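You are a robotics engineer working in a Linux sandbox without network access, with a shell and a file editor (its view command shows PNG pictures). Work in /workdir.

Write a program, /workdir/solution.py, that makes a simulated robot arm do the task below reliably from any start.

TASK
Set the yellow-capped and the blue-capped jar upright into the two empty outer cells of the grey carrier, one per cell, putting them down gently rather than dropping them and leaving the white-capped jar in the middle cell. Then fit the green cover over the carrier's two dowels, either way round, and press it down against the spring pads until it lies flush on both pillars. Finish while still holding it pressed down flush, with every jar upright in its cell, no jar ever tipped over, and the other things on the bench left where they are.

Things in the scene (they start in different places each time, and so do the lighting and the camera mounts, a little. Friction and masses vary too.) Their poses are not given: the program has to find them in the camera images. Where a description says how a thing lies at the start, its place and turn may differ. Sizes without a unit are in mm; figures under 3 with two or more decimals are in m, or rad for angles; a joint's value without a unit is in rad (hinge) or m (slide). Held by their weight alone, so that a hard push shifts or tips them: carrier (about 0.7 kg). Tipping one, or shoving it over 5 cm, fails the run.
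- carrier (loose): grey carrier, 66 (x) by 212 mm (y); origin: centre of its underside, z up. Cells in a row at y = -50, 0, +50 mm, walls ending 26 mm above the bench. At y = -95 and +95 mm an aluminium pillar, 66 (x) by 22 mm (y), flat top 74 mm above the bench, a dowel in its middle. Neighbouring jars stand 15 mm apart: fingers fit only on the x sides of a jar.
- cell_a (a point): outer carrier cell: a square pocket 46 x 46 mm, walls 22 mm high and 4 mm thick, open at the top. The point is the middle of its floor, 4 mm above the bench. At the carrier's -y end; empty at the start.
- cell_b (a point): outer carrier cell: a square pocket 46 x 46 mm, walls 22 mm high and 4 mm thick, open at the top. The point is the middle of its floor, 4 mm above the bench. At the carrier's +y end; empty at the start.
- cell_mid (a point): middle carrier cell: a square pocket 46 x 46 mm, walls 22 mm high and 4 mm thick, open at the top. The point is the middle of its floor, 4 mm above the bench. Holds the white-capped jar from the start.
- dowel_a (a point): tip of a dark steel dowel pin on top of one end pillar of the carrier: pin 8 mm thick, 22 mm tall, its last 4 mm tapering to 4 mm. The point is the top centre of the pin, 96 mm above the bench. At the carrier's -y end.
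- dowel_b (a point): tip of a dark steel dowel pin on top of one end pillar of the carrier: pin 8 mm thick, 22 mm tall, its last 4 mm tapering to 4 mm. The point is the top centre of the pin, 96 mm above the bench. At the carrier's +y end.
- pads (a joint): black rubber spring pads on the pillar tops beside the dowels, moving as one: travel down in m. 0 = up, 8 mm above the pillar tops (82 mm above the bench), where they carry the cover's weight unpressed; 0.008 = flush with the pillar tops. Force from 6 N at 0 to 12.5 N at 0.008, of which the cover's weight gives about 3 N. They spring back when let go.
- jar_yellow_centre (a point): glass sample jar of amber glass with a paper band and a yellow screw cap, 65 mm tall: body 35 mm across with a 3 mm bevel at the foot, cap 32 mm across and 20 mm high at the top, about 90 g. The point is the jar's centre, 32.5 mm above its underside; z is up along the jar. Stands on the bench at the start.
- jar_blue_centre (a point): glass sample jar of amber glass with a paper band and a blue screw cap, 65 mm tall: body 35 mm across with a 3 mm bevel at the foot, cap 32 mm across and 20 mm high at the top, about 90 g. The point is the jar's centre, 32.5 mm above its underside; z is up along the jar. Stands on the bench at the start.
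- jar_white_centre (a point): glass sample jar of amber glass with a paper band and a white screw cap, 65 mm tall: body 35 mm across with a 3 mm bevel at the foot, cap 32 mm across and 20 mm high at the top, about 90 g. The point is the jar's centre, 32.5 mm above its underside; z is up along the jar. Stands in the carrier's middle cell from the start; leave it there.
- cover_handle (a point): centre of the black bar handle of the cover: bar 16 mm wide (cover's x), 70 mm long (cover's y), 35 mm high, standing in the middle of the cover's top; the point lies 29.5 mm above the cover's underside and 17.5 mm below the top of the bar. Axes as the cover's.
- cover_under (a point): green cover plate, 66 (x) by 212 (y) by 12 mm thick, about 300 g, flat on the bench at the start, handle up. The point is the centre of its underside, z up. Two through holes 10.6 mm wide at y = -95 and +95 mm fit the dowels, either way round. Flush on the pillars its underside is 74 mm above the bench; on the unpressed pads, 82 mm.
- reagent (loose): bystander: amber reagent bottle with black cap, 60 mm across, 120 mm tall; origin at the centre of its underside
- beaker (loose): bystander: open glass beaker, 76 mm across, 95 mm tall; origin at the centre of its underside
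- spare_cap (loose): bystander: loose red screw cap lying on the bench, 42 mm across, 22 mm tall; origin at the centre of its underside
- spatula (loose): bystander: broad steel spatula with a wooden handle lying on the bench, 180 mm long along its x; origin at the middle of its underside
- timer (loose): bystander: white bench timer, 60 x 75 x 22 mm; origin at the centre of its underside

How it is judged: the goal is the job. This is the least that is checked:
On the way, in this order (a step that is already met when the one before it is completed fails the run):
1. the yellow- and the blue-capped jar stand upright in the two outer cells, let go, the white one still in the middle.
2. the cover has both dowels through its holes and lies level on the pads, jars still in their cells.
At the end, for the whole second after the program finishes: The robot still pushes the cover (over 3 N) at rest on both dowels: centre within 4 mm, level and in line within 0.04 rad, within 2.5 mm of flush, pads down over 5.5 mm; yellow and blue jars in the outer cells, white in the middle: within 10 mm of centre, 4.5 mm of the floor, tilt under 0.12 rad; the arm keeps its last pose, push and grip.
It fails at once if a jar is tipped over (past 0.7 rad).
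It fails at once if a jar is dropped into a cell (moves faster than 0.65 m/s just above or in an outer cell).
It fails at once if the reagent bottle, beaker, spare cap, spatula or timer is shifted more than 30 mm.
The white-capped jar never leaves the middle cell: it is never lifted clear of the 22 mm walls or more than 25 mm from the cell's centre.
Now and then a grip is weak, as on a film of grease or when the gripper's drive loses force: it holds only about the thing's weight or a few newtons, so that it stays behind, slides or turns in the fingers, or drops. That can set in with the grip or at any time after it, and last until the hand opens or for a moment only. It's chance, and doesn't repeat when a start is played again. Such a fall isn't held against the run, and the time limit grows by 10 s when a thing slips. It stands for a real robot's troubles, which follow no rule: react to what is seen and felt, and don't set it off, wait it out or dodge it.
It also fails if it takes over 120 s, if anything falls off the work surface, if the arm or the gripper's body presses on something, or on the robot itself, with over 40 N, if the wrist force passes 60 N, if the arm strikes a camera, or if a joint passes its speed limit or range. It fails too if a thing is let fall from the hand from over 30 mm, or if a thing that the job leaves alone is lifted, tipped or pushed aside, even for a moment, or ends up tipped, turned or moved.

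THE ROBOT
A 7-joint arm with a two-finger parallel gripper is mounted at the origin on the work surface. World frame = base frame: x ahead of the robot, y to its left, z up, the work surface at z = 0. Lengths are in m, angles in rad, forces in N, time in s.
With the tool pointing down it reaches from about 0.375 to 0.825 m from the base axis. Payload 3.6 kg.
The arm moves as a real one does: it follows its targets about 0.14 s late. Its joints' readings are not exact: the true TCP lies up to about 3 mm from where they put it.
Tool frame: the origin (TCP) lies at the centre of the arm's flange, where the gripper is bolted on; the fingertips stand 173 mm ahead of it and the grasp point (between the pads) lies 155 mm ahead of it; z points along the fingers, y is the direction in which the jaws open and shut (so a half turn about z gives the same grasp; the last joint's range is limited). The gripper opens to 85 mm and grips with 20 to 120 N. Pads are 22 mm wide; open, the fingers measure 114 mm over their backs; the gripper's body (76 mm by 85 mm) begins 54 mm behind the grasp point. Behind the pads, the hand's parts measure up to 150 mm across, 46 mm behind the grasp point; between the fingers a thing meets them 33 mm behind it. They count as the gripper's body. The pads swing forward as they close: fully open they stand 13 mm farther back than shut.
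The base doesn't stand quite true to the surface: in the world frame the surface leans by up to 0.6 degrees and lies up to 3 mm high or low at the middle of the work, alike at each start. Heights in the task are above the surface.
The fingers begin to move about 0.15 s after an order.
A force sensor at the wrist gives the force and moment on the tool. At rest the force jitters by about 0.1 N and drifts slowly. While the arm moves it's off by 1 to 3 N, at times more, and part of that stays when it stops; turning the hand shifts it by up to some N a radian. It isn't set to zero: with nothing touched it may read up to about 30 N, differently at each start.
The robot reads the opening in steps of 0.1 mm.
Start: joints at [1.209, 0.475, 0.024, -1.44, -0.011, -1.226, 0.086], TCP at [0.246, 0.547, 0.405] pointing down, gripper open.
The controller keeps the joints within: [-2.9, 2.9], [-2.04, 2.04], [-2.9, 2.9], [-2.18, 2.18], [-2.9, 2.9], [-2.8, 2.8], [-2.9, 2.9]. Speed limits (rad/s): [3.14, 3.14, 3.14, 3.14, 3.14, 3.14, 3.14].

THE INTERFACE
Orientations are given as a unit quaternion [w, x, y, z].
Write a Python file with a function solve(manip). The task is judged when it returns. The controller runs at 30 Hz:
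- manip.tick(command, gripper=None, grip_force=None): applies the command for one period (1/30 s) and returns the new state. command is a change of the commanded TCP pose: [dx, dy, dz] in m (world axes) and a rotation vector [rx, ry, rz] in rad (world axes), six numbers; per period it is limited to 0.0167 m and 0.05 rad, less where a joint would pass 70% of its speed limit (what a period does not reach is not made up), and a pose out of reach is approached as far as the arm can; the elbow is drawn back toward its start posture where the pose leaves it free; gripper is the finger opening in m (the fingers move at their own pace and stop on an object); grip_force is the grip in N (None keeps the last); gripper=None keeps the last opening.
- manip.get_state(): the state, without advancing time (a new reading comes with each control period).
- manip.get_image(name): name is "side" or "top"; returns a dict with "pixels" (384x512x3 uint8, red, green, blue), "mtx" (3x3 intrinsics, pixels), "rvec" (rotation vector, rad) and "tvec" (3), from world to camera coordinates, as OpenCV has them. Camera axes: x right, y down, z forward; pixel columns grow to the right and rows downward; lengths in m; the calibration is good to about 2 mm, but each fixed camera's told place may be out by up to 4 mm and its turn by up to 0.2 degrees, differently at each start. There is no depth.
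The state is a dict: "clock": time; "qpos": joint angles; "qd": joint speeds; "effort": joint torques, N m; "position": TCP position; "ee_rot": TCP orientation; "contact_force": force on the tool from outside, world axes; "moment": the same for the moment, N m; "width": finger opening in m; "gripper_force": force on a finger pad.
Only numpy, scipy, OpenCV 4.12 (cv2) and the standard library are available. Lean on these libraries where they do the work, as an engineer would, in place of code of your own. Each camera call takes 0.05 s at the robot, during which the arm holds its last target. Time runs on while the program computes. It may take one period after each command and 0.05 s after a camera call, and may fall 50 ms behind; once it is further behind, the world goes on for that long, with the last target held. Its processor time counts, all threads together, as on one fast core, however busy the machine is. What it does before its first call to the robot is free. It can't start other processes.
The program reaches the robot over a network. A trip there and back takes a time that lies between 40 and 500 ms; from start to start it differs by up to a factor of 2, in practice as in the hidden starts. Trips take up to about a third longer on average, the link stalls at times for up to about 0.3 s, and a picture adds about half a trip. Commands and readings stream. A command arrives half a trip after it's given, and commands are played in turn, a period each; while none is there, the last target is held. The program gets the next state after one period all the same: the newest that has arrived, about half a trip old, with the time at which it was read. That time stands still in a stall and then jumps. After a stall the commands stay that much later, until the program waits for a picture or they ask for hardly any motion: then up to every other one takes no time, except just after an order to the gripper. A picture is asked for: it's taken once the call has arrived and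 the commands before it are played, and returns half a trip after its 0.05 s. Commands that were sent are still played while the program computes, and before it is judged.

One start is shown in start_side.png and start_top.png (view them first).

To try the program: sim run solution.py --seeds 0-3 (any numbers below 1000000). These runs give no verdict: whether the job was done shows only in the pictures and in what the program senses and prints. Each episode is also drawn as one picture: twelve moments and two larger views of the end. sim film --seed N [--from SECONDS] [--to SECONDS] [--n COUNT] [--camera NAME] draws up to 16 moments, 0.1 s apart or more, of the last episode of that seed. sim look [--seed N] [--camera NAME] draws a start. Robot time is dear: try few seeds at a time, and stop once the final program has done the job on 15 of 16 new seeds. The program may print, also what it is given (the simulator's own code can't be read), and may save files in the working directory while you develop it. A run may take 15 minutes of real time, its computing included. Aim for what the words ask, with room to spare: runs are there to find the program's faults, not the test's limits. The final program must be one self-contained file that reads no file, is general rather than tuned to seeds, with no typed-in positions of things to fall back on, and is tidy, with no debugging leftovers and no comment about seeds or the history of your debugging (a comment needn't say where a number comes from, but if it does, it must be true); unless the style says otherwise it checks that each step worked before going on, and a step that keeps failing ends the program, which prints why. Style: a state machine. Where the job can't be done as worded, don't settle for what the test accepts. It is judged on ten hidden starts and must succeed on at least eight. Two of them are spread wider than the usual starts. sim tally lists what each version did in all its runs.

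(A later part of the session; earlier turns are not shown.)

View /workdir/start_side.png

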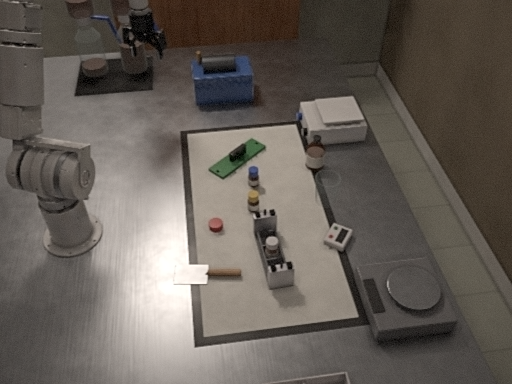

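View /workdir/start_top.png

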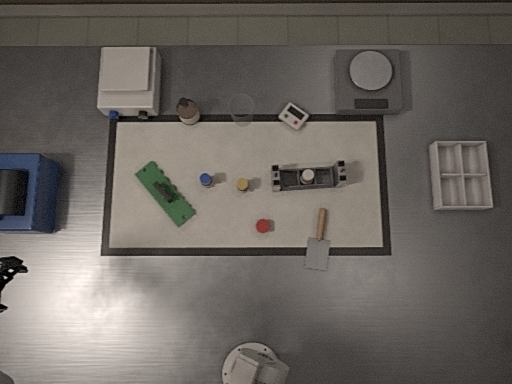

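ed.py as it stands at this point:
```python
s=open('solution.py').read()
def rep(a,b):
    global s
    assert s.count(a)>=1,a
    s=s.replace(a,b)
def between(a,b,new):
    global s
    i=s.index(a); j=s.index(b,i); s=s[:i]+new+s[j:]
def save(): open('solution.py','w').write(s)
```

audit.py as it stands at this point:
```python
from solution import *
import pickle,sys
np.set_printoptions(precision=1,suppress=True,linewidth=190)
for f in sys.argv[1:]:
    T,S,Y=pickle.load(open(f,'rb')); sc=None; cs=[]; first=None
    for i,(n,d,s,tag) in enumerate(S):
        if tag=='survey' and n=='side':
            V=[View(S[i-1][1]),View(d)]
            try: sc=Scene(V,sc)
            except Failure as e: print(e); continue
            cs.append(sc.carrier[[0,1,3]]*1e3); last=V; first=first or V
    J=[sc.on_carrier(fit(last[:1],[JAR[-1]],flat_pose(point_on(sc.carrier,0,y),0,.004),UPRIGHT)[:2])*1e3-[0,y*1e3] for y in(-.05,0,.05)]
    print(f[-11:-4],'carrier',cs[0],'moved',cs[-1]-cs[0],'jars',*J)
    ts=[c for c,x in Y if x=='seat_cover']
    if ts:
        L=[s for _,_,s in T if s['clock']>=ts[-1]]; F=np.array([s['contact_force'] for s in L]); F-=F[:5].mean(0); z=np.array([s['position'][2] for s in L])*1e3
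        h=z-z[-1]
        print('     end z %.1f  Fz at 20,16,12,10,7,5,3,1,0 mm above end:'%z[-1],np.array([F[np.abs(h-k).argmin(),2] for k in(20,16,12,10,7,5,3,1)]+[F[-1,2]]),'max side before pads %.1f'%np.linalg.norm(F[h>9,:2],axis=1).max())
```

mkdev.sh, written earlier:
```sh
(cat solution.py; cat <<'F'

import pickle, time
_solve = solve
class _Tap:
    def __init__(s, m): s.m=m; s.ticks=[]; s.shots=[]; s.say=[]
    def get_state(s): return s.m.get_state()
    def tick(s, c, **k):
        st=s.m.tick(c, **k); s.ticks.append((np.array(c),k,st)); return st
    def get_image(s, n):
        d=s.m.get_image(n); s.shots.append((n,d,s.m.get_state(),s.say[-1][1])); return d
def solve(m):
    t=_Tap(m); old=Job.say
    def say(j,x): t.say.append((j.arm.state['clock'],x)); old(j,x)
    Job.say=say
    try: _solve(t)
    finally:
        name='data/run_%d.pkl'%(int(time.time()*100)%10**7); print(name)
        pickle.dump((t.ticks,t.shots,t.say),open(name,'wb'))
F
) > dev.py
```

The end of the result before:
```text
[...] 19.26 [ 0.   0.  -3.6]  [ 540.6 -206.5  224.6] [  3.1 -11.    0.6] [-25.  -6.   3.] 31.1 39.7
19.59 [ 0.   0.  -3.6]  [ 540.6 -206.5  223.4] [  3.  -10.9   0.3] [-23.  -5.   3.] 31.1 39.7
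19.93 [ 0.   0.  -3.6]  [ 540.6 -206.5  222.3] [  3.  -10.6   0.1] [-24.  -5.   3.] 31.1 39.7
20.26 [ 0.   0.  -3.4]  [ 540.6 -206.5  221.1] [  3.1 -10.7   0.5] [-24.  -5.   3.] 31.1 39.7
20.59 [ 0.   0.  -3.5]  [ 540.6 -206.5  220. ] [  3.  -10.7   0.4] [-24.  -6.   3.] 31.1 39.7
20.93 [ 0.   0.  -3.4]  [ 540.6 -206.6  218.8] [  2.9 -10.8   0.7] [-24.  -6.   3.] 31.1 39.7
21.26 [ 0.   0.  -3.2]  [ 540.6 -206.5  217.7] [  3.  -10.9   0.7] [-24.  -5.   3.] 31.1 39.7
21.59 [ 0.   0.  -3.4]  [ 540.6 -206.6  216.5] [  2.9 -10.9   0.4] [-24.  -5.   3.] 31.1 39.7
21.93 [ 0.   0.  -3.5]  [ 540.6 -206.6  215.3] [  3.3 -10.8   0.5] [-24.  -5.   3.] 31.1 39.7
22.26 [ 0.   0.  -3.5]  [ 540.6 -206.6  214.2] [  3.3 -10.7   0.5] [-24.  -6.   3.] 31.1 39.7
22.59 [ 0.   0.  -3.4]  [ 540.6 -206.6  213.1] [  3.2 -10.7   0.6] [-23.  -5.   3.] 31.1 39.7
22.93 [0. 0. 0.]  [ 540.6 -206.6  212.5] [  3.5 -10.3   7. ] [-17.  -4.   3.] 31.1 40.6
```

```bash
cd /workdir; python3 - <<'E'
import pickle,glob,numpy as np
np.set_printoptions(precision=1,suppress=True,linewidth=200)
for f in sorted(glob.glob('data/run_20*')):
    T,S,Y=pickle.load(open(f,'rb'))
    C=np.cumsum([c[:3] for c,_,_ in T],0); P=np.array([s['position'] for _,_,s in T]); t=np.array([s['clock'] for _,_,s in T])
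    off=(P-P[0]-C)*1e3; still=np.array([not np.abs(c).max()>1e-9 for c,_,_ in T]); run=0; out=[]
    for i in range(len(T)-1):
        run=run+1 if still[i] else 0
        if run>=16 and not still[i+1]: out.append((t[i],off[i]))
    print(f,'at 0.9s',off[27]); print('   ',*['%.0f:%s'%o for o in out])
E
sed -n '/^class Arm/,$p' solution.py
```

```text
data/run_2008508.pkl at 0.9s [-0. -0.  0.]
    2:[ 0. -0.  0.] 5:[-2.3 11.3  2.9] 8:[-2.1 11.1  3.1] 12:[-2.  11.7  2.9] 14:[-2.8 10.4  2.9] 28:[ 11.1 -20.5   1.1] 31:[ 11.4 -20.5   0.8] 36:[ 11.2 -20.5   1.2] 38:[ 10.7 -21.3   1.2] 51:[ 18.3 -34.7   0.2] 54:[ 18.  -34.9  -1. ] 58:[ 18.4 -34.4   0.6] 63:[ 18.2 -34.8   0.2] 66:[ 18.2 -34.8   0.2] 66:[ 18.2 -34.8   0.2]
data/run_2039043.pkl at 0.9s [ 0. -0.  0.]
    2:[ 0. -0.  0.] 5:[-3.   7.   2.5] 8:[-3.2  6.7  2.5] 12:[-3.   7.   2.5] 14:[-3.4  6.4  2.5] 26:[ 10.  -29.5   0.5] 29:[  9.5 -29.7   0.6] 34:[ 10.3 -29.7  -0.2] 35:[  9.9 -29.6   0.5] 49:[ 16.2 -46.1  -0.6] 51:[ 16.  -46.3  -2.2] 55:[ 16.1 -46.3  -0.4] 61:[ 16.2 -46.2  -0.6] 64:[ 16.2 -46.2  -0.6] 65:[ 16.1 -46.2  -0.6]
data/run_2041006.pkl at 0.9s [-0. -0.  0.]
    2:[-0. -0.  0.] 5:[0.9 1.8 1.8] 8:[1.1 1.6 2. ] 11:[1.  1.7 1.8] 13:[1.  1.6 1.8] 31:[  8.9 -11.4   0.3] 34:[  8.4 -11.5   0.8] 37:[  7.7 -11.5   1. ] 39:[  7.9 -11.6   0.9] 46:[  8.  -11.6  -0.2] 52:[ 10.1 -14.7   0.7] 54:[ 10.1 -14.6   0.9] 58:[ 10.7 -14.9  -1.1] 63:[ 10.4 -14.7   0.5] 65:[ 10.1 -14.6   0.4] 66:[ 10.  -14.6  -0. ]
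data/run_2041489.pkl at 0.9s [-0. -0.  0.]
    3:[-0. -0.  0.] 6:[-3.5  8.6  3.5] 9:[-3.3  8.6  2.7] 13:[-2.3  8.3  2.3] 15:[-2.4  9.4  2.8] 21:[-3.3  8.7  2.4] 28:[ 12.  -23.2   1. ] 31:[ 12.2 -23.4   1.3] 35:[ 12.1 -23.5   1. ] 37:[ 12.5 -22.9   1. ] 51:[ 20.4 -38.1   0.1] 54:[ 20.4 -38.2   0. ] 58:[ 20.7 -36.6  -1.9] 64:[ 20.4 -38.1   0.1] 68:[ 20.4 -38.2   0.1] 68:[ 20.3 -38.2   0.1]
data/run_2041905.pkl at 0.9s [-0. -0.  0.]
    3:[-0. -0.  0.] 6:[-1.9 11.   2.9] 8:[-1.7 10.8  3.1] 13:[-1.9 10.8  2.9] 16:[-1.8 10.8  2.9] 22:[-2.1 10.8  2. ] 31:[-1.9 10.8  2.9] 33:[-1.5 10.9  3.3] 37:[-1.8 10.9  2.9] 39:[-2.1 10.1  2.9] 45:[-1.7 10.6  2.3] 52:[1.  6.2 2.5] 54:[0.6 5.3 2. ] 58:[1.7 6.3 3.3] 64:[1.3 5.8 2.5] 67:[1.3 5.8 2.5] 68:[1.5 5.8 2.5]
class Arm:
    """Streams motions to the robot and keeps its latest readings."""

    def __init__(self, manip):
        self.manip = manip
        self.state = manip.get_state()
        self.recent = deque([self.state], maxlen=6)
        self.target, self.jaws, self.tilt = self.position, easy_jaws(self.position), np.zeros(3)
        self.adopt_reading()
        self.held_width = self.held_force = None

    @property
    def position(self):
        return np.array(self.state["position"])

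    @property
    def axes(self):
        return Rotation.from_quat(self.state["ee_rot"], scalar_first=True)

    @property
    def jaws_read(self):
        x, y, _ = self.axes.apply([0, 1, 0])
        return self.jaws + (np.arctan2(y, x) - self.jaws + np.pi) % (2 * np.pi) - np.pi

    def adopt_reading(self):
        self.target, self.jaws = self.position, self.jaws_read
        self.tilt = (self.axes * hand_axes(self.jaws).inv()).as_rotvec()

    def mean(self, key, count=6):
        return np.mean([state[key] for state in list(self.recent)[-count:]], axis=0)

    def step(self, target=None, jaws=None, tilt=None, **gripper):
        command = np.zeros(6)
        if target is not None:
            command[:3], self.target = target - self.target, target
        if jaws is not None:
            command[3:] = (hand_axes(jaws, tilt) * hand_axes(self.jaws, self.tilt).inv()).as_rotvec()
            self.jaws, self.tilt = jaws, tilt
        self.state = self.manip.tick(command, **gripper)
        if self.state["clock"] > self.recent[-1]["clock"]:
            self.recent.append(self.state)

    def wait(self, seconds, until=lambda: True, patience=1.5):
        """Hold still for `seconds` by the robot's clock, and then until a condition is met."""
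        start = self.state["clock"]
        while (waited := self.state["clock"] - start) < seconds + patience:
            self.step()
            if waited >= seconds and until():
                break

    def settle(self):
        self.wait(0.55, lambda: np.ptp([s["position"] for s in self.recent], axis=0).max() < 0.25 * MM)

    def arrive(self):
        """Come to rest in free space, and go on from the pose read there if the arm fell short."""
        self.settle()
        turn = (self.axes * hand_axes(self.jaws, self.tilt).inv()).magnitude()
        if np.linalg.norm(self.position - self.target) > 3 * MM or turn > 0.02:
            self.adopt_reading()

    def reachable(self, jaws, xy, then_turn=0.0, then_xy=None):
        """Of the equal grasps half a turn apart, a near one that keeps the last joint well in range."""
        def cost(option):
            twist = max(abs(option - easy_jaws(xy)),
                        abs(option + then_turn - easy_jaws(xy if then_xy is None else then_xy)))
            return abs(option - self.jaws) + 0.5 * twist + 100 * max(0, twist - 2.4)

        return min((self.jaws + wrap(jaws - self.jaws) + k * np.pi for k in (-1, 0, 1)), key=cost)

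    def move(self, goal, jaws=None, tilt=None, speed=0.3, watch=False, swing=False):
        """Move smoothly along a line or, with `swing`, in an arc about the base."""
        start, start_jaws, start_tilt = self.target, self.jaws, self.tilt
        way = np.array(goal, float) - start
        turn = 0.0 if jaws is None else jaws - start_jaws
        lean = np.zeros(3) if tilt is None else tilt - start_tilt
        length = np.linalg.norm(way)
        seconds = max(1.5 * length / speed, np.sqrt(5 * length), 1.15 * abs(turn) + 2 * np.linalg.norm(lean), 0.1)
        for u in np.linspace(0, 1, int(seconds * RATE) + 2)[1:]:
            u = u * u * (3 - 2 * u)
            point = start + u * way
            if swing:
                point[:2] *= ((1 - u) * np.hypot(*start[:2]) + u * np.hypot(*goal[:2])) / np.hypot(*point[:2])
            self.step(point, start_jaws + u * turn, start_tilt + u * lean)
            if watch:
                self.check_grip()

    def move_to_height(self, z, **options):
        self.move([*self.target[:2], z], **options)

    def shift(self, offset, turn=0.0, lean=(0, 0, 0), **options):
        self.move(self.target + offset, self.jaws + turn, self.tilt + lean, **options)

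    def travel(self, goal, jaws, tilt=LEVEL):
        """Rise, and cross the bench above everything on it."""
        if self.target[2] < TRAVEL_Z - 5 * MM:
            self.move_to_height(TRAVEL_Z)
        self.move(goal, jaws, tilt, speed=0.45, swing=True)

    def lower(self, depth, force, speed=6 * MM, rest=None, down=-UP, push=0.0):
        """Creep down, at most `depth`, until pushed back by `force`; tell whether that happened.

        `force` may be a function of the TCP's height. The target is kept close to the latest
        reading, so that a late reading cannot let the force build up, and on contact it is
        drawn back to `push` beyond where the contact was felt.
        """
        rest = self.mean("contact_force") if rest is None else rest
        start, lead = self.target, min(0.5 * speed, 3 * MM)
        ordered, idle = 0.0, 0
        while idle < (0.7 if ordered > depth - 0.1 * MM else 3) * RATE:
            reached = (self.position - start) @ down
            if (rest - self.mean("contact_force", 2)) @ down > (force(self.position[2]) if callable(force) else force):
                self.step(start + min(ordered, reached + push) * down)
                return True
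            advance = max(0.0, min(speed / RATE, depth - ordered, reached + lead - ordered))
            ordered, idle = ordered + advance, 0 if advance > 0.01 * MM else idle + 1
            self.step(start + ordered * down)
        return False

    def grip(self, width, force):
        """Close the fingers, anew if they grip weakly, and tell whether they hold a thing of that width."""
        opening = self.state["width"]
        for _ in range(2):
            self.step(gripper=0.0, grip_force=force)
            self.wait(0.8, lambda: np.ptp([s["width"] for s in self.recent]) < 0.25 * MM
                      and self.state["width"] < width + 4 * MM)
            self.held_width, self.held_force = self.state["width"], force
            if not width - FINGER_FLEX < self.held_width < width + 2 * MM:
                break
            if not self.weak:
                return True
            print("the grip is weak: opening the hand to grip again")
            self.release(opening)
        return False

    @property
    def weak(self):
        return self.mean("gripper_force", 3) < 0.6 * self.held_force

    def check_grip(self):
        if abs(self.mean("width", 2) - self.held_width) > 1.5 * MM:
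            raise Slip(f"the opening has gone to {self.state['width'] / MM:.1f} mm")
        if self.weak:
            raise Slip(f"the grip has fallen to {self.state['gripper_force']:.0f} N")

    @property
    def empty(self):
        return self.state["width"] < 8 * MM

    def release(self, opening):
        self.step(gripper=opening)
        self.wait(0.4, lambda: self.state["width"] > opening - 3 * MM)


# ---------------------------------------------------------------- the job

class Job:
    """The state machine: each state is a method that checks its result and returns the next."""

    def __init__(self, manip):
        self.manip = manip
        self.arm = Arm(manip)
        self.scene = None
        self.tries = Counter()
        self.colour = self.cell = self.around = None    # the jar in hand, its cell and its surroundings
        self.stage = None                               # the place beside that cell where it is checked
        self.jar_offset = None                          # from the TCP to that jar, as the cameras see it
        self.jar_sag = 0.0                              # how far that jar seems to have slid down
        self.cover_depth = None                         # TCP above the held cover's underside
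        self.aim = np.zeros(3)                          # correction to the dowels' place, learnt by touch
        self.rest_force = self.rest_moment = None       # wrist readings with the cover touching nothing

    def run(self):
        self.arm.wait(0.9)      # the first commands bring the arm onto the controller's own target
        self.arm.adopt_reading()
        state = self.survey
        while state:
            self.say(state.__name__)
            state = state()

    def say(self, text):
        print(f"{self.arm.state['clock']:6.1f} s  {text}")

    def attempt(self, step, limit=MAX_TRIES):
        self.tries[step] += 1
        if self.tries[step] > limit:
            raise Failure(f"could not {step} in {limit} tries")

    def look(self):
        """Both views, corrected as at the last survey."""
        views = [View(self.manip.get_image(name), gain) for name, gain in zip(("top", "side"), self.scene.gains)]
        self.scene.correct(views)
        return views

    def look_from_side(self):
        view = View(self.manip.get_image("side"), self.scene.gains[1])
        view.correct(self.scene.seen[1], self.scene.carrier)
        return view

    def park(self):
        self.arm.travel(PARK, self.arm.reachable(0.0, PARK))

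    def survey(self):
        """Find everything and choose what to do next."""
        try:
            self.scene = Scene([View(self.manip.get_image(name)) for name in ("top", "side")], self.scene)
        except Failure as failure:
            self.say(failure)
            self.attempt("make out the scene", 2)
            return self.survey
        self.arm.wait(0.1)
        return self.pick_jar if self.scene.loose else self.pick_cover

    def let_go_of_jar(self):
        self.arm.release(JAR_RELEASE)
        self.park()
        return self.survey

    # ---- jars

    def pick_jar(self):
        arm, scene = self.arm, self.scene
        self.colour = min(scene.loose, key=lambda c: np.linalg.norm(scene.loose[c] - scene.carrier[:2]))
        self.cell = next(cell for cell in CELLS if cell not in scene.placed.values())
        self.attempt(f"put the {self.colour} jar into a cell")
        self.around = Surroundings(scene, self.colour)
        xy = scene.loose[self.colour]
        jaws = self.around.best_jaws(scene.carrier[3])
        jaws = arm.reachable(jaws, xy, wrap(scene.carrier[3] - jaws), scene.carrier)
        arm.step(gripper=JAR_OPEN, grip_force=JAR_GRIP)
        arm.travel([*xy, TRAVEL_Z], jaws)
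        arm.arrive()
        arm.move([*xy, JAR_DEPTH], jaws, LEVEL, speed=0.2)
        arm.settle()
        if arm.grip(JAR_WIDTH, JAR_GRIP):
            return self.carry_jar
        self.say(f"no jar in the grip: the opening is {arm.held_width / MM:.1f} mm")
        return self.let_go_of_jar

    def carry_jar(self):
        """Bring the jar beside its cell and measure how it hangs in the hand."""
        arm, carrier = self.arm, self.scene.carrier
        stages = [point_on(carrier, side * STAGE, self.cell)[:2] for side in (-1, 1)]
        (_, corner, height), stage = min(((self.around.route(s), s) for s in stages), key=lambda r: r[0][0])
        self.stage = stage
        try:
            arm.move_to_height(JAR_DEPTH + height, speed=0.12, watch=True)
            arm.move(arm.target, arm.reachable(carrier[3], stage), watch=True)
            direct = np.allclose(corner, (self.around.start + stage) / 2)
            for xy in [stage] if direct else [corner, stage]:
                arm.move([*xy, JAR_DEPTH + height], speed=0.2, watch=True)
            arm.arrive()
            arm.check_grip()
            expected = flat_pose(arm.position, carrier[3], arm.position[2] - JAR_DEPTH)
            view = self.look_from_side()
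            pose = measure_held_jar(view, self.colour, expected)
            arm.wait(0.1)
            arm.check_grip()
            if pose is None or np.linalg.norm(pose[:2] - expected[:2]) > 14 * MM:
                raise Slip("the jar is not where the hand should hold it")
        except Slip as slip:
            self.say(f"slip: {slip}")
            return self.put_jar_back
        # A jar that has slid down in the fingers seems nearer to the camera than it is.
        offset, sight = pose[:2] - expected[:2], (view.eye - pose[:3])[:2]
        sight /= np.linalg.norm(sight)
        self.jar_sag = max(0.0, offset @ sight - 4 * MM)
        self.jar_offset = offset - self.jar_sag * sight
        self.say(f"jar seen {np.round(offset / MM, 1)} mm off the hand")
        if self.jar_sag:
            arm.shift(self.jar_sag * UP)
        return self.set_jar

    def put_jar_back(self):
        """Stand a poorly held jar on the nearest bare bench, to grip it anew."""
        arm = self.arm
        if not arm.empty and np.linalg.norm(arm.target[:2] - self.around.start) > 8 * MM:
            arm.move([*self.around.bare_spot(arm.target[:2]), arm.target[2]], speed=0.15)
            arm.move_to_height(JAR_DEPTH + JAR_CARRY, speed=0.1)
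        arm.settle()
        if not arm.empty:
            arm.lower(arm.position[2] - JAR_DEPTH + 3 * MM, 2.5, speed=8 * MM)
        return self.let_go_of_jar

    def set_jar(self):
        """Lower the jar into its cell until it stands, and let go."""
        arm = self.arm
        over = point_on(self.scene.carrier, 0, self.cell)[:2] - self.jar_offset
        arm.move([*over, arm.target[2]], speed=0.15)
        arm.move_to_height(JAR_DEPTH + JAR_CARRY + self.jar_sag, speed=0.1)
        arm.settle()
        touched = not arm.empty and arm.lower(arm.position[2] - JAR_DEPTH - CELL_FLOOR + 6 * MM, 2.5)
        height = arm.position[2] - JAR_DEPTH - self.jar_sag
        self.say(f"jar {'stopped' if touched else 'free'} at {height / MM:.1f} mm")
        slid = abs(arm.state["width"] - arm.held_width) > 1.5 * MM
        if touched and height > WALL_TOP - 7 * MM and not slid:
            return self.lift_jar_off_wall
        return self.let_go_of_jar

    def lift_jar_off_wall(self):
        """The jar has met the rim of its cell: take it off and start again from the bench."""
        arm = self.arm
        arm.shift(34 * MM * UP, speed=0.1)
        arm.move([*self.stage, arm.target[2]], speed=0.15)
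        return self.put_jar_back

    # ---- cover

    def pick_cover(self):
        """Grip the handle with the fingertips on the plate, so that pressing needs no friction."""
        arm, cover, carrier = self.arm, self.scene.cover, self.scene.carrier
        self.attempt("fit the cover")
        normal = axes_of(cover) @ UP
        if normal[2] < np.cos(0.6):
            raise Failure("the cover lies too steeply to be gripped")
        jaws = arm.reachable(cover[3], cover, wrap(carrier[3] - cover[3]), carrier)
        tilt = rz(cover[3]) @ [cover[4], cover[5], 0]
        above = point_on(cover, z=COVER_DEPTH + 55 * MM)
        arm.step(gripper=HANDLE_OPEN, grip_force=HANDLE_GRIP)
        arm.travel([*above[:2], max(TRAVEL_Z, above[2])], jaws, tilt)
        arm.arrive()
        arm.move(above, jaws, tilt)
        arm.move(point_on(cover, z=COVER_DEPTH + 5 * MM), speed=0.12)
        arm.settle()
        self.rest_force, self.rest_moment = arm.mean("contact_force"), arm.mean("moment")
        if arm.lower(18 * MM, 2.5, down=-normal):
            arm.shift(PAD_SWING * normal)
            arm.settle()
            if arm.grip(HANDLE_WIDTH, HANDLE_GRIP):
                seated = (np.linalg.norm(cover[:2] - carrier[:2]) < 4 * MM and abs(cover[2] - PAD_TOP) < 5 * MM
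                          and abs(cover[4]) < 0.04)
                self.cover_depth = arm.position[2] - cover[2]
                return self.press_cover if seated else self.carry_cover
        self.say("the handle is not in the grip")
        return self.let_go_of_cover

    def carry_cover(self):
        arm, cover, carrier = self.arm, self.scene.cover, self.scene.carrier
        try:
            arm.shift(15 * MM * UP, speed=0.06, watch=True)
            arm.move_to_height(max(COVER_CARRY, cover[2] + 60 * MM) + COVER_DEPTH, watch=True)
            arm.move([*carrier[:2], COVER_CARRY + COVER_DEPTH], arm.jaws + wrap(carrier[3] - arm.jaws), LEVEL,
                     watch=True)
        except Slip as slip:
            self.say(f"slip: {slip}")
            return self.put_cover_back
        arm.settle()
        self.cover_depth = COVER_DEPTH
        return self.align_cover

    def put_cover_back(self):
        """Lay a poorly held cover down where it was taken from, to grip it anew."""
        arm, cover = self.arm, self.scene.cover
        arm.wait(0.3)
        if not arm.empty and np.linalg.norm(arm.target[:2] - cover[:2]) > 20 * MM:
            arm.move_to_height(max(COVER_CARRY, cover[2] + 60 * MM) + COVER_DEPTH)
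            arm.move([*cover[:2], arm.target[2]], arm.jaws + wrap(cover[3] - arm.jaws))
        if not arm.empty:
            arm.move_to_height(min(arm.target[2], cover[2] + COVER_DEPTH + 40 * MM), speed=0.15)
            arm.settle()
        if not arm.empty:
            arm.lower(arm.position[2] - COVER_DEPTH - cover[2] + 4 * MM, 6.0, speed=8 * MM)
        return self.let_go_of_cover

    def let_go_of_cover(self):
        """Find the cover again. Where it lies on the carrier it hides it, so the last survey has to do."""
        self.arm.release(HANDLE_OPEN)
        self.park()
        self.scene.cover = find_cover(self.look())
        self.arm.wait(0.1)
        return self.pick_cover if self.scene.cover[2] > 15 * MM else self.survey

    def align_cover(self):
        """Bring the holes over the dowels by sight, going by the mean of two looks that agree."""
        arm, carrier = self.arm, self.scene.carrier
        holds = []      # the cover's pose less the hand's, at each look
        for look in range(4):
            if arm.empty:
                return self.let_go_of_cover
            hand = flat_pose(arm.position, carrier[3] + wrap(arm.jaws_read - carrier[3]), arm.position[2])
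            holds.append(measure_held_cover(self.look(), hand - flat_pose((0, 0), 0, self.cover_depth)) - hand)
            arm.wait(0.1)
            change = np.abs(holds[-1] - holds[look - 1])[:3]
            hold = np.mean(holds[-2:], axis=0) if change[2] < 4 * MM else holds[-1]
            self.cover_depth = -hold[2]
            self.say(f"cover seen {np.round((holds[-1][:3] + COVER_DEPTH * UP) / MM, 1)} mm off the hand, "
                     f"tilted by {hold[4]:.3f} rad")
            if np.linalg.norm(hold[:3] + COVER_DEPTH * UP) > 21 * MM or abs(hold[4]) > 0.08:
                self.say("slip: the cover has moved too far in the hand")
                return self.put_cover_back
            goal = flat_pose(carrier[:3] + self.aim, carrier[3], COVER_HOVER) - hold
            arm.move(goal[:3], arm.jaws + wrap(goal[3] - arm.jaws), speed=0.05)
            arm.settle()
            if look and np.all(change < [1.5 * MM, 1.5 * MM, 4 * MM]):
                break
        self.rest_force, self.rest_moment = arm.mean("contact_force"), arm.mean("moment")
        return self.seat_cover

    def seat_cover(self):
        """Lower the cover over the dowels and down against the pads."""
        arm = self.arm
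        self.attempt("get the cover over the dowels", len(SEARCH) + 1)
        on_pads = PAD_TOP + 3 * MM
        stopped = arm.lower(arm.position[2] - self.cover_depth - FLUSH + 6 * MM,
                            lambda z: JAM_FORCE if z - self.cover_depth > on_pads else FLUSH_FORCE,
                            5 * MM, self.rest_force, push=0.6 * MM)
        height = arm.position[2] - self.cover_depth
        if arm.empty:
            return self.let_go_of_cover
        if not stopped or height < on_pads:
            return self.press_cover
        force = arm.mean("contact_force", 2) - self.rest_force
        self.say(f"cover stopped at {height / MM:.1f} mm by {np.round(force, 1)} N")
        sideways = np.linalg.norm(force[:2])
        if sideways > 0.35 * force[2]:      # on a dowel's taper, which pushes the way to go
            self.aim[:2] += 1.5 * MM * force[:2] / sideways
        else:
            self.tries["search"] += 1
            self.aim = axes_of(self.scene.carrier) @ SEARCH[(self.tries["search"] - 1) % len(SEARCH)]
        arm.shift((COVER_HOVER - height) * UP, speed=0.05)
        arm.settle()
        return self.align_cover

    def load(self):
        """The upward force on the cover, and its levers about the carrier's x and y axes."""
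        arm = self.arm
        force = arm.mean("contact_force") - self.rest_force
        moment = arm.mean("moment") - self.rest_moment + np.cross(self.cover_depth * UP, force)
        return force[2], (moment @ axes_of(self.scene.carrier))[:2] / max(force[2], 5.0)

    def press_cover(self):
        """Press harder than the pads can push back, and lean until both pillars share the load."""
        arm = self.arm
        self.attempt("press the cover flush")
        for _ in range(7):
            arm.settle()
            force, levers = self.load()
            self.say(f"pressing with {force:.1f} N on levers of {np.round(levers / MM)} mm")
            uneven = np.abs(levers) > [45 * MM, 24 * MM]
            if force < FLUSH_FORCE - 2:
                arm.lower(20 * MM, FLUSH_FORCE, 4 * MM, self.rest_force, push=0.6 * MM)
            elif abs(force - PRESS_FORCE) > 4 or uneven.any():
                lean = axes_of(self.scene.carrier)[:, :2] @ (0.004 * np.sign(levers) * uneven)
                sink = np.clip((PRESS_FORCE - force) / STIFFNESS, -MM, MM)
                arm.shift(np.cross(lean, self.cover_depth * UP) - sink * UP, lean=lean)
            else:
                break
        return self.confirm

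    def confirm(self):
        """See that the cover lies flush on the carrier, and feel that it is still pressed."""
        arm, carrier = self.arm, self.scene.carrier
        flush = flat_pose(carrier, carrier[3], FLUSH)
        error = measure_held_cover(self.look(), flush) - flush
        arm.wait(0.3)
        force, levers = self.load()
        self.say(f"cover {np.round(error[:3] / MM, 1)} mm and {np.round(error[3:5], 3)} rad from flush, {force:.1f} N")
        if arm.empty or np.linalg.norm(error[:2]) > 7 * MM or abs(error[2]) > 5 * MM or abs(error[4]) > 0.04:
            return self.let_go_of_cover
        if force < FLUSH_FORCE or abs(levers[0]) > 70 * MM:
            return self.press_cover
        self.say("done: holding the cover pressed flush")
        return None


def solve(manip):
    job = Job(manip)
    try:
        job.run()
    except Failure as failure:
        job.say(f"giving up: {failure}")
```

```bash
cd /workdir; python3 - <<'E'
from ed import *
rep('''        self.adopt_reading()
        self.held_width''','''        self.adopt_reading(1.0)
        self.arrivals = 0
        self.held_width''')
between("    def adopt_reading","    def mean(",'''    def adopt_reading(self, share):
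        """The commanded pose is not reported: draw our idea of it towards the pose read."""
        tilt = (self.axes * hand_axes(self.jaws_read).inv()).as_rotvec()
        self.target = self.target + share * (self.position - self.target)
        self.jaws = self.jaws + share * (self.jaws_read - self.jaws)
        self.tilt = self.tilt + share * (tilt - self.tilt)

''')
between("    def arrive","    def reachable",'''    def arrive(self):
        """Come to rest in free space and average the pose read there in; start afresh if the arm fell short."""
        self.settle()
        turn = (self.axes * hand_axes(self.jaws, self.tilt).inv()).magnitude()
        short = np.linalg.norm(self.position - self.target) > 2 * MM or turn > 0.015
        self.arrivals = 1 if short else self.arrivals + 1
        self.adopt_reading(1 / self.arrivals)

''')
between("        way = np.array(goal, float) - start","            if watch:",'''        goal = np.array(goal, float)
        turn = 0.0 if jaws is None else jaws - start_jaws
        lean = np.zeros(3) if tilt is None else tilt - start_tilt

        def point(u):
            p = start + u * (goal - start)
            if swing:
                a, b = complex(*start[:2]), complex(*goal[:2])
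                q = a * (b / a) ** u
                p[:2] = q.real, q.imag
            return p

        length = 10 * np.linalg.norm(np.diff([point(u) for u in np.linspace(0, 1, 11)], axis=0), axis=1).max()
        seconds = max(1.5 * length / speed, np.sqrt(5 * length), 1.15 * abs(turn) + 2 * np.linalg.norm(lean), 0.1)
        for u in np.linspace(0, 1, int(seconds * RATE) + 2)[1:]:
            u = u * u * (3 - 2 * u)
            self.step(point(u), start_jaws + u * turn, start_tilt + u * lean)
''')
rep("speed=0.45, swing=True","speed=0.48, swing=True")
rep('''        self.arm.wait(0.9)      # the first commands bring the arm onto the controller's own target
        self.arm.adopt_reading()
''','')
rep('''        arm.settle()
        self.cover_depth = COVER_DEPTH''','''        arm.arrive()
        self.cover_depth = COVER_DEPTH''')
save()
E
cat > offs.py <<'E'
import pickle,sys,numpy as np
np.set_printoptions(precision=1,suppress=True,linewidth=200)
for f in sys.argv[1:]:
    T,S,Y=pickle.load(open(f,'rb'))
    C=np.cumsum([c[:3] for c,_,_ in T],0); P=np.array([s['position'] for _,_,s in T])
    off=(P-P[0]-C)*1e3; still=np.array([not np.abs(c).max()>1e-9 for c,_,_ in T]); run=0; out=[]
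    for i in range(len(T)-1):
        run=run+1 if still[i] else 0
        if run>=16 and not still[i+1]: out.append(off[i])
    print(f,'median',np.median(out,0),'range',np.ptp(out,axis=0),'max step',max(np.linalg.norm(c[:3]) for c,_,_ in T)*1e3)
E
sh mkdev.sh; mkdir -p old; mv data/run_* old/; sim run dev.py --seeds 100-103 | grep -v -E "s  (survey|pick_|carry_|set_jar|let_go|confirm|press_cover|align|seat)"; export OMP_NUM_THREADS=1; python3 offs.py data/run_*; python3 audit.py data/run_*
```

```text
seed 100: ran (76.08 s, 2.19 s of it while the program computed)
  peaks (forces smoothed over 0.04 s; joint_speed as a share of its limit): {'wrist_N': 21.11, 'joint_speed': 0.34}
  printed:
      13.6 s  jar seen [ 0.7 -1.2] mm off the hand
      20.6 s  jar stopped at 7.9 mm
    the grip is weak: opening the hand to grip again
      35.9 s  jar seen [-1.2 -1.4] mm off the hand
      43.1 s  jar stopped at 6.4 mm
      62.3 s  cover seen [-0.2  0.3 -2.8] mm off the hand, tilted by -0.001 rad
      65.3 s  cover seen [-0.2  0.2 -2.9] mm off the hand, tilted by -0.001 rad
      73.9 s  pressing with 22.6 N on levers of [  2. -14.] mm
      74.6 s  cover [-0.1 -0.1  1.2] mm and [-0.    -0.001] rad from flush, 22.5 N
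      74.6 s  done: holding the cover pressed flush
    data/run_2116110.pkl
seed 101: ran (75.9 s, 1.79 s of it while the program computed)
  peaks (forces smoothed over 0.04 s; joint_speed as a share of its limit): {'wrist_N': 19.55, 'joint_speed': 0.32}
  printed:
      11.5 s  jar seen [0.1 0.4] mm off the hand
      19.0 s  jar stopped at 6.1 mm
      32.5 s  jar seen [0.7 1.6] mm off the hand
      40.3 s  jar stopped at 4.4 mm
      60.3 s  cover seen [-0.2  0.2 -1.1] mm off the hand, tilted by -0.003 rad
      63.5 s  cover seen [-0.1  0.2 -1.8] mm off the hand, tilted by -0.003 rad
      73.3 s  pressing with 21.5 N on levers of [-35.  19.] mm
      74.3 s  cover [-0.7  0.4  1.2] mm and [ 0.    -0.001] rad from flush, 21.4 N
      74.3 s  done: holding the cover pressed flush
    data/run_2115586.pkl
seed 102: ran (69.29 s, 1.68 s of it while the program computed)
  peaks (forces smoothed over 0.04 s; joint_speed as a share of its limit): {'wrist_N': 23.28, 'joint_speed': 0.26}
  printed:
    the grip is weak: opening the hand to grip again
      11.8 s  jar seen [2.3 2.2] mm off the hand
      19.2 s  jar stopped at 6.2 mm
      31.4 s  jar seen [2.9 3.6] mm off the hand
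      38.8 s  jar stopped at 5.5 mm
      56.3 s  cover seen [1.7 0.8 0.7] mm off the hand, tilted by -0.000 rad
      58.5 s  cover seen [1.6 1.1 0.8] mm off the hand, tilted by -0.000 rad
      67.0 s  pressing with 24.8 N on levers of [-12.  20.] mm
      67.8 s  cover [0.1 0.2 2. ] mm and [ 0. -0.] rad from flush, 24.8 N
      67.8 s  done: holding the cover pressed flush
    data/run_2112591.pkl
seed 103: ran (78.45 s, 1.84 s of it while the program computed)
  peaks (forces smoothed over 0.04 s; joint_speed as a share of its limit): {'wrist_N': 24.65, 'joint_speed': 0.34}
  printed:
      12.0 s  jar seen [-0.7  3.1] mm off the hand
      19.3 s  jar stopped at 8.0 mm
      36.9 s  jar seen [-1.   1.1] mm off the hand
      44.0 s  jar stopped at 7.8 mm
      65.2 s  cover seen [-0.9  2.1 -0.7] mm off the hand, tilted by -0.001 rad
      67.8 s  cover seen [-0.4  2.  -0.5] mm off the hand, tilted by -0.001 rad
      76.2 s  pressing with 25.9 N on levers of [-30.  18.] mm
      77.0 s  cover [-0.2  0.2  0.8] mm and [ 0.    -0.001] rad from flush, 25.6 N
      77.0 s  done: holding the cover pressed flush
    data/run_2114345.pkl
seed 100 drawn, picture: /workdir/pics/film_30_100.png
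seed 101 drawn, picture: /workdir/pics/film_30_101.png
seed 102 drawn, picture: /workdir/pics/film_30_102.png
seed 103 drawn, picture: /workdir/pics/film_30_103.png
4 run
data/run_2112591.pkl median [1.4 0.6 1.6] range [0.6 1.9 2.1] max step 14.786544282155045
data/run_2114345.pkl median [1.3 0.6 1.6] range [1.4 1.3 2.4] max step 15.498802770562937
data/run_2115586.pkl median [1.3 0.6 1.6] range [1.1 2.  2.3] max step 15.873029231133511
data/run_2116110.pkl median [1.3 0.6 1.6] range [1.3 0.8 1.3] max step 15.344407825666309
2112591 carrier [ 583.8 -113.9 -158.6] moved [-0.   0.1 -0.8] jars [ 0.6 -3.1] [ 0. -0.] [-1.3 -1.8]
     end z 258.2  Fz at 20,16,12,10,7,5,3,1,0 mm above end: [ 0.1  0.1  0.3  0.   7.   8.3  9.9 11.5 24.7] max side before pads 0.8
2114345 carrier [ 435.  -276.4  288.9] moved [0.1 0.4 0.7] jars [ 0.2 -0.6] [ 1.  -2.8] [ 1.6 -0.2]
     end z 260.2  Fz at 20,16,12,10,7,5,3,1,0 mm above end: [-0.1  0.1 -0.2 -0.   6.9  8.5 10.1 11.4 25.2] max side before pads 1.0
2115586 carrier [619.4 -92.6  74.7] moved [ 0.1 -0.1  0.4] jars [-0.1 -0. ] [-1.1  0.6] [-1.3 -1.6]
     end z 257.9  Fz at 20,16,12,10,7,5,3,1,0 mm above end: [-0.2 -0.1  0.2  0.2  6.9  8.4  9.6 11.5 21.4] max side before pads 0.6
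2116110 carrier [ 530.  -285.1 -364.9] moved [ 0.  -0.  -0.9] jars [-0.4  2.2] [0.3 0.2] [-0.1  2.3]
     end z 262.1  Fz at 20,16,12,10,7,5,3,1,0 mm above end: [-0.5  0.1 -0.2  0.   6.6  8.4  9.7 11.7 22.5] max side before pads 0.7
```

```bash
cd /workdir; cat > mkfault.sh <<'E'
sh mkdev.sh
for k in A B C D; do (cat dev.py; echo "FAULT='$k'"; cat <<'F'
_done=set()
def once(k):
    if k in _done: return False
    _done.add(k); return True
def wrapstate(name, before):
    old=getattr(Job,name)
    def f(j):
        before(j); return old(j)
    f.__name__=name; setattr(Job,name,f)
def drop_when(j,cond,opening):
    tap=j.manip; old=tap.tick; st={'n':-1}
    def tick(c,**k):
        if st['n']<0 and cond(): st['n']=0; k=dict(gripper=opening); print('INJECT drop')
        elif st['n']>=0:
            st['n']+=1
            if st['n']==9: k=dict(gripper=0.0)
        return old(c,**k)
    tap.tick=tick
def dist(j,xy): return np.linalg.norm(j.arm.target[:2]-xy[:2])
if FAULT=='A':
    def a(j):
        if once('rim'): j.jar_offset=j.jar_offset+rz(j.scene.carrier[3])[:2,0]*.011
    wrapstate('set_jar',a)
    def b(j):
        if once('aim'): j.aim=rz(j.scene.carrier[3])[:,0]*.0028
    wrapstate('align_cover',b)
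if FAULT=='B':
    wrapstate('carry_jar',lambda j: once('d') and drop_when(j,lambda: dist(j,j.around.start)>.05,.038))
    def b(j):
        if once('aim'): j.aim=rz(j.scene.carrier[3])[:,1]*.005
    wrapstate('align_cover',b)
if FAULT=='C':
    wrapstate('align_cover',lambda j: once('d') and drop_when(j,lambda: j.arm.target[2]<.31,.019))
if FAULT=='D':
    wrapstate('carry_cover',lambda j: once('d') and drop_when(j,lambda: dist(j,j.scene.carrier)<.17,.019))
F
) > fault$k.py; done
E
sh mkfault.sh; mv data/run_* old/; i=110; for k in A B C D; do sim run fault$k.py --seeds $i > out$k.txt 2>&1; i=$((i+1)); done; cat out?.txt
```

```text
seed 110: ran (112.14 s, 2.69 s of it while the program computed)
  peaks (forces smoothed over 0.04 s; joint_speed as a share of its limit): {'wrist_N': 21.88, 'joint_speed': 0.39}
  printed:
       0.0 s  survey
       1.5 s  pick_jar
       6.9 s  carry_jar
      10.6 s  jar seen [-2.7  1.6] mm off the hand
      10.6 s  set_jar
      14.4 s  jar stopped at 27.6 mm
      14.4 s  lift_jar_off_wall
      15.7 s  put_jar_back
      22.4 s  let_go_of_jar
      25.8 s  survey
      27.1 s  pick_jar
      33.8 s  carry_jar
      37.5 s  jar seen [-2.6  1.7] mm off the hand
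      37.5 s  set_jar
      46.3 s  jar stopped at 4.0 mm
      46.3 s  let_go_of_jar
      51.2 s  survey
      52.7 s  pick_jar
      58.7 s  carry_jar
      63.3 s  jar seen [-4.1 -1.8] mm off the hand
      63.3 s  set_jar
      70.8 s  jar stopped at 6.3 mm
      70.8 s  let_go_of_jar
      74.0 s  survey
      75.4 s  pick_cover
      84.4 s  carry_cover
      88.6 s  align_cover
      89.7 s  cover seen [-4.9  6.   3.5] mm off the hand, tilted by -0.000 rad
      92.6 s  cover seen [-4.2  7.1  1.6] mm off the hand, tilted by -0.000 rad
      93.3 s  seat_cover
      96.2 s  cover stopped at 96.8 mm by [-2.6  0.7 11.2] N
      97.5 s  align_cover
      98.6 s  cover seen [-4.1  6.4  1.8] mm off the hand, tilted by -0.000 rad
     100.6 s  cover seen [-4.3  6.   1.4] mm off the hand, tilted by -0.000 rad
     101.3 s  seat_cover
     109.0 s  press_cover
     109.5 s  pressing with 23.6 N on levers of [-1. 22.] mm
     109.5 s  confirm
     110.6 s  cover [-0.2  3.4  3.2] mm and [-0.    -0.001] rad from flush, 23.5 N
     110.6 s  done: holding the cover pressed flush
    data/run_2171393.pkl
seed 110 drawn, picture: /workdir/pics/film_31_110.png
1 run
seed 111: ran (49.65 s, 2.52 s of it while the program computed)
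  peaks (forces smoothed over 0.04 s; joint_speed as a share of its limit): {'wrist_N': 15.29, 'joint_speed': 0.33}
  printed:
       0.0 s  survey
       1.2 s  pick_jar
       7.2 s  carry_jar
    INJECT drop
      10.8 s  slip: the opening has gone to 36.6 mm
      10.8 s  put_jar_back
      12.0 s  let_go_of_jar
      16.8 s  survey
      18.2 s  pick_jar
      23.2 s  no jar in the grip: the opening is 0.0 mm
      23.2 s  let_go_of_jar
      26.5 s  survey
      27.7 s  pick_jar
      33.1 s  no jar in the grip: the opening is 0.0 mm
      33.1 s  let_go_of_jar
      36.5 s  survey
      37.7 s  pick_jar
      43.4 s  no jar in the grip: the opening is 0.0 mm
      43.4 s  let_go_of_jar
      46.9 s  survey
      48.1 s  pick_jar
      48.1 s  giving up: could not put the blue jar into a cell in 4 tries
    data/run_2194014.pkl
seed 111 drawn, picture: /workdir/pics/film_32_111.png
1 run
seed 112: ran (102.02 s, 2.81 s of it while the program computed)
  peaks (forces smoothed over 0.04 s; joint_speed as a share of its limit): {'wrist_N': 25.75, 'joint_speed': 0.34}
  printed:
       0.0 s  survey
       1.3 s  pick_jar
       6.6 s  carry_jar
      12.1 s  jar seen [1.7 1.1] mm off the hand
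      12.1 s  set_jar
      19.5 s  jar stopped at 6.7 mm
      19.5 s  let_go_of_jar
      23.0 s  survey
      24.2 s  pick_jar
      29.3 s  carry_jar
      32.9 s  jar seen [0.4 0.4] mm off the hand
      32.9 s  set_jar
      40.3 s  jar stopped at 6.7 mm
      40.3 s  let_go_of_jar
      43.5 s  survey
      44.7 s  pick_cover
      52.9 s  carry_cover
      57.6 s  align_cover
      58.5 s  cover seen [ 0.9  1.6 -3.5] mm off the hand, tilted by -0.004 rad
    INJECT drop
      61.5 s  cover seen [  0.7   2.2 -27.3] mm off the hand, tilted by 0.004 rad
      61.5 s  slip: the cover has moved too far in the hand
      61.5 s  put_cover_back
      68.8 s  let_go_of_cover
      72.2 s  survey
      73.5 s  pick_cover
      81.9 s  carry_cover
      86.7 s  align_cover
      87.7 s  cover seen [ 0.9  2.1 -3.1] mm off the hand, tilted by -0.003 rad
      90.7 s  cover seen [ 1.   1.7 -3.6] mm off the hand, tilted by -0.003 rad
      91.4 s  seat_cover
      99.0 s  press_cover
      99.6 s  pressing with 26.3 N on levers of [-6. -5.] mm
      99.6 s  confirm
     100.5 s  cover [ 0.6 -0.1  0.1] mm and [-0.    -0.002] rad from flush, 26.2 N
     100.5 s  done: holding the cover pressed flush
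    data/run_2238746.pkl
seed 112 drawn, picture: /workdir/pics/film_33_112.png
1 run
seed 113: ran (91.27 s, 2.01 s of it while the program computed)
  peaks (forces smoothed over 0.04 s; joint_speed as a share of its limit): {'wrist_N': 25.15, 'joint_speed': 0.4}
  printed:
       0.0 s  survey
       1.1 s  pick_jar
       6.8 s  carry_jar
      12.0 s  jar seen [1.2 0.2] mm off the hand
      12.0 s  set_jar
      19.4 s  jar stopped at 6.4 mm
      19.4 s  let_go_of_jar
      23.2 s  survey
      24.5 s  pick_jar
      30.4 s  carry_jar
      34.5 s  jar seen [1.7 1.7] mm off the hand
      34.5 s  set_jar
      42.0 s  jar stopped at 6.0 mm
      42.0 s  let_go_of_jar
      45.3 s  survey
      46.6 s  pick_cover
      55.8 s  carry_cover
    INJECT drop
      59.0 s  slip: the opening has gone to 18.9 mm
      59.0 s  put_cover_back
      59.4 s  let_go_of_cover
      63.1 s  survey
      64.3 s  pick_cover
      72.6 s  carry_cover
      76.5 s  align_cover
      77.4 s  cover seen [ 0.6 -0.1 -1.4] mm off the hand, tilted by -0.001 rad
      80.1 s  cover seen [ 0.8 -0.4 -3.4] mm off the hand, tilted by -0.002 rad
      80.8 s  seat_cover
      88.2 s  press_cover
      88.8 s  pressing with 26.6 N on levers of [ 6. 20.] mm
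      88.8 s  confirm
      89.7 s  cover [ 0.7 -0.2  0.8] mm and [ 0.    -0.001] rad from flush, 26.6 N
      89.7 s  done: holding the cover pressed flush
    data/run_2278857.pkl
seed 113 drawn, picture: /workdir/pics/film_34_113.png
1 run
```

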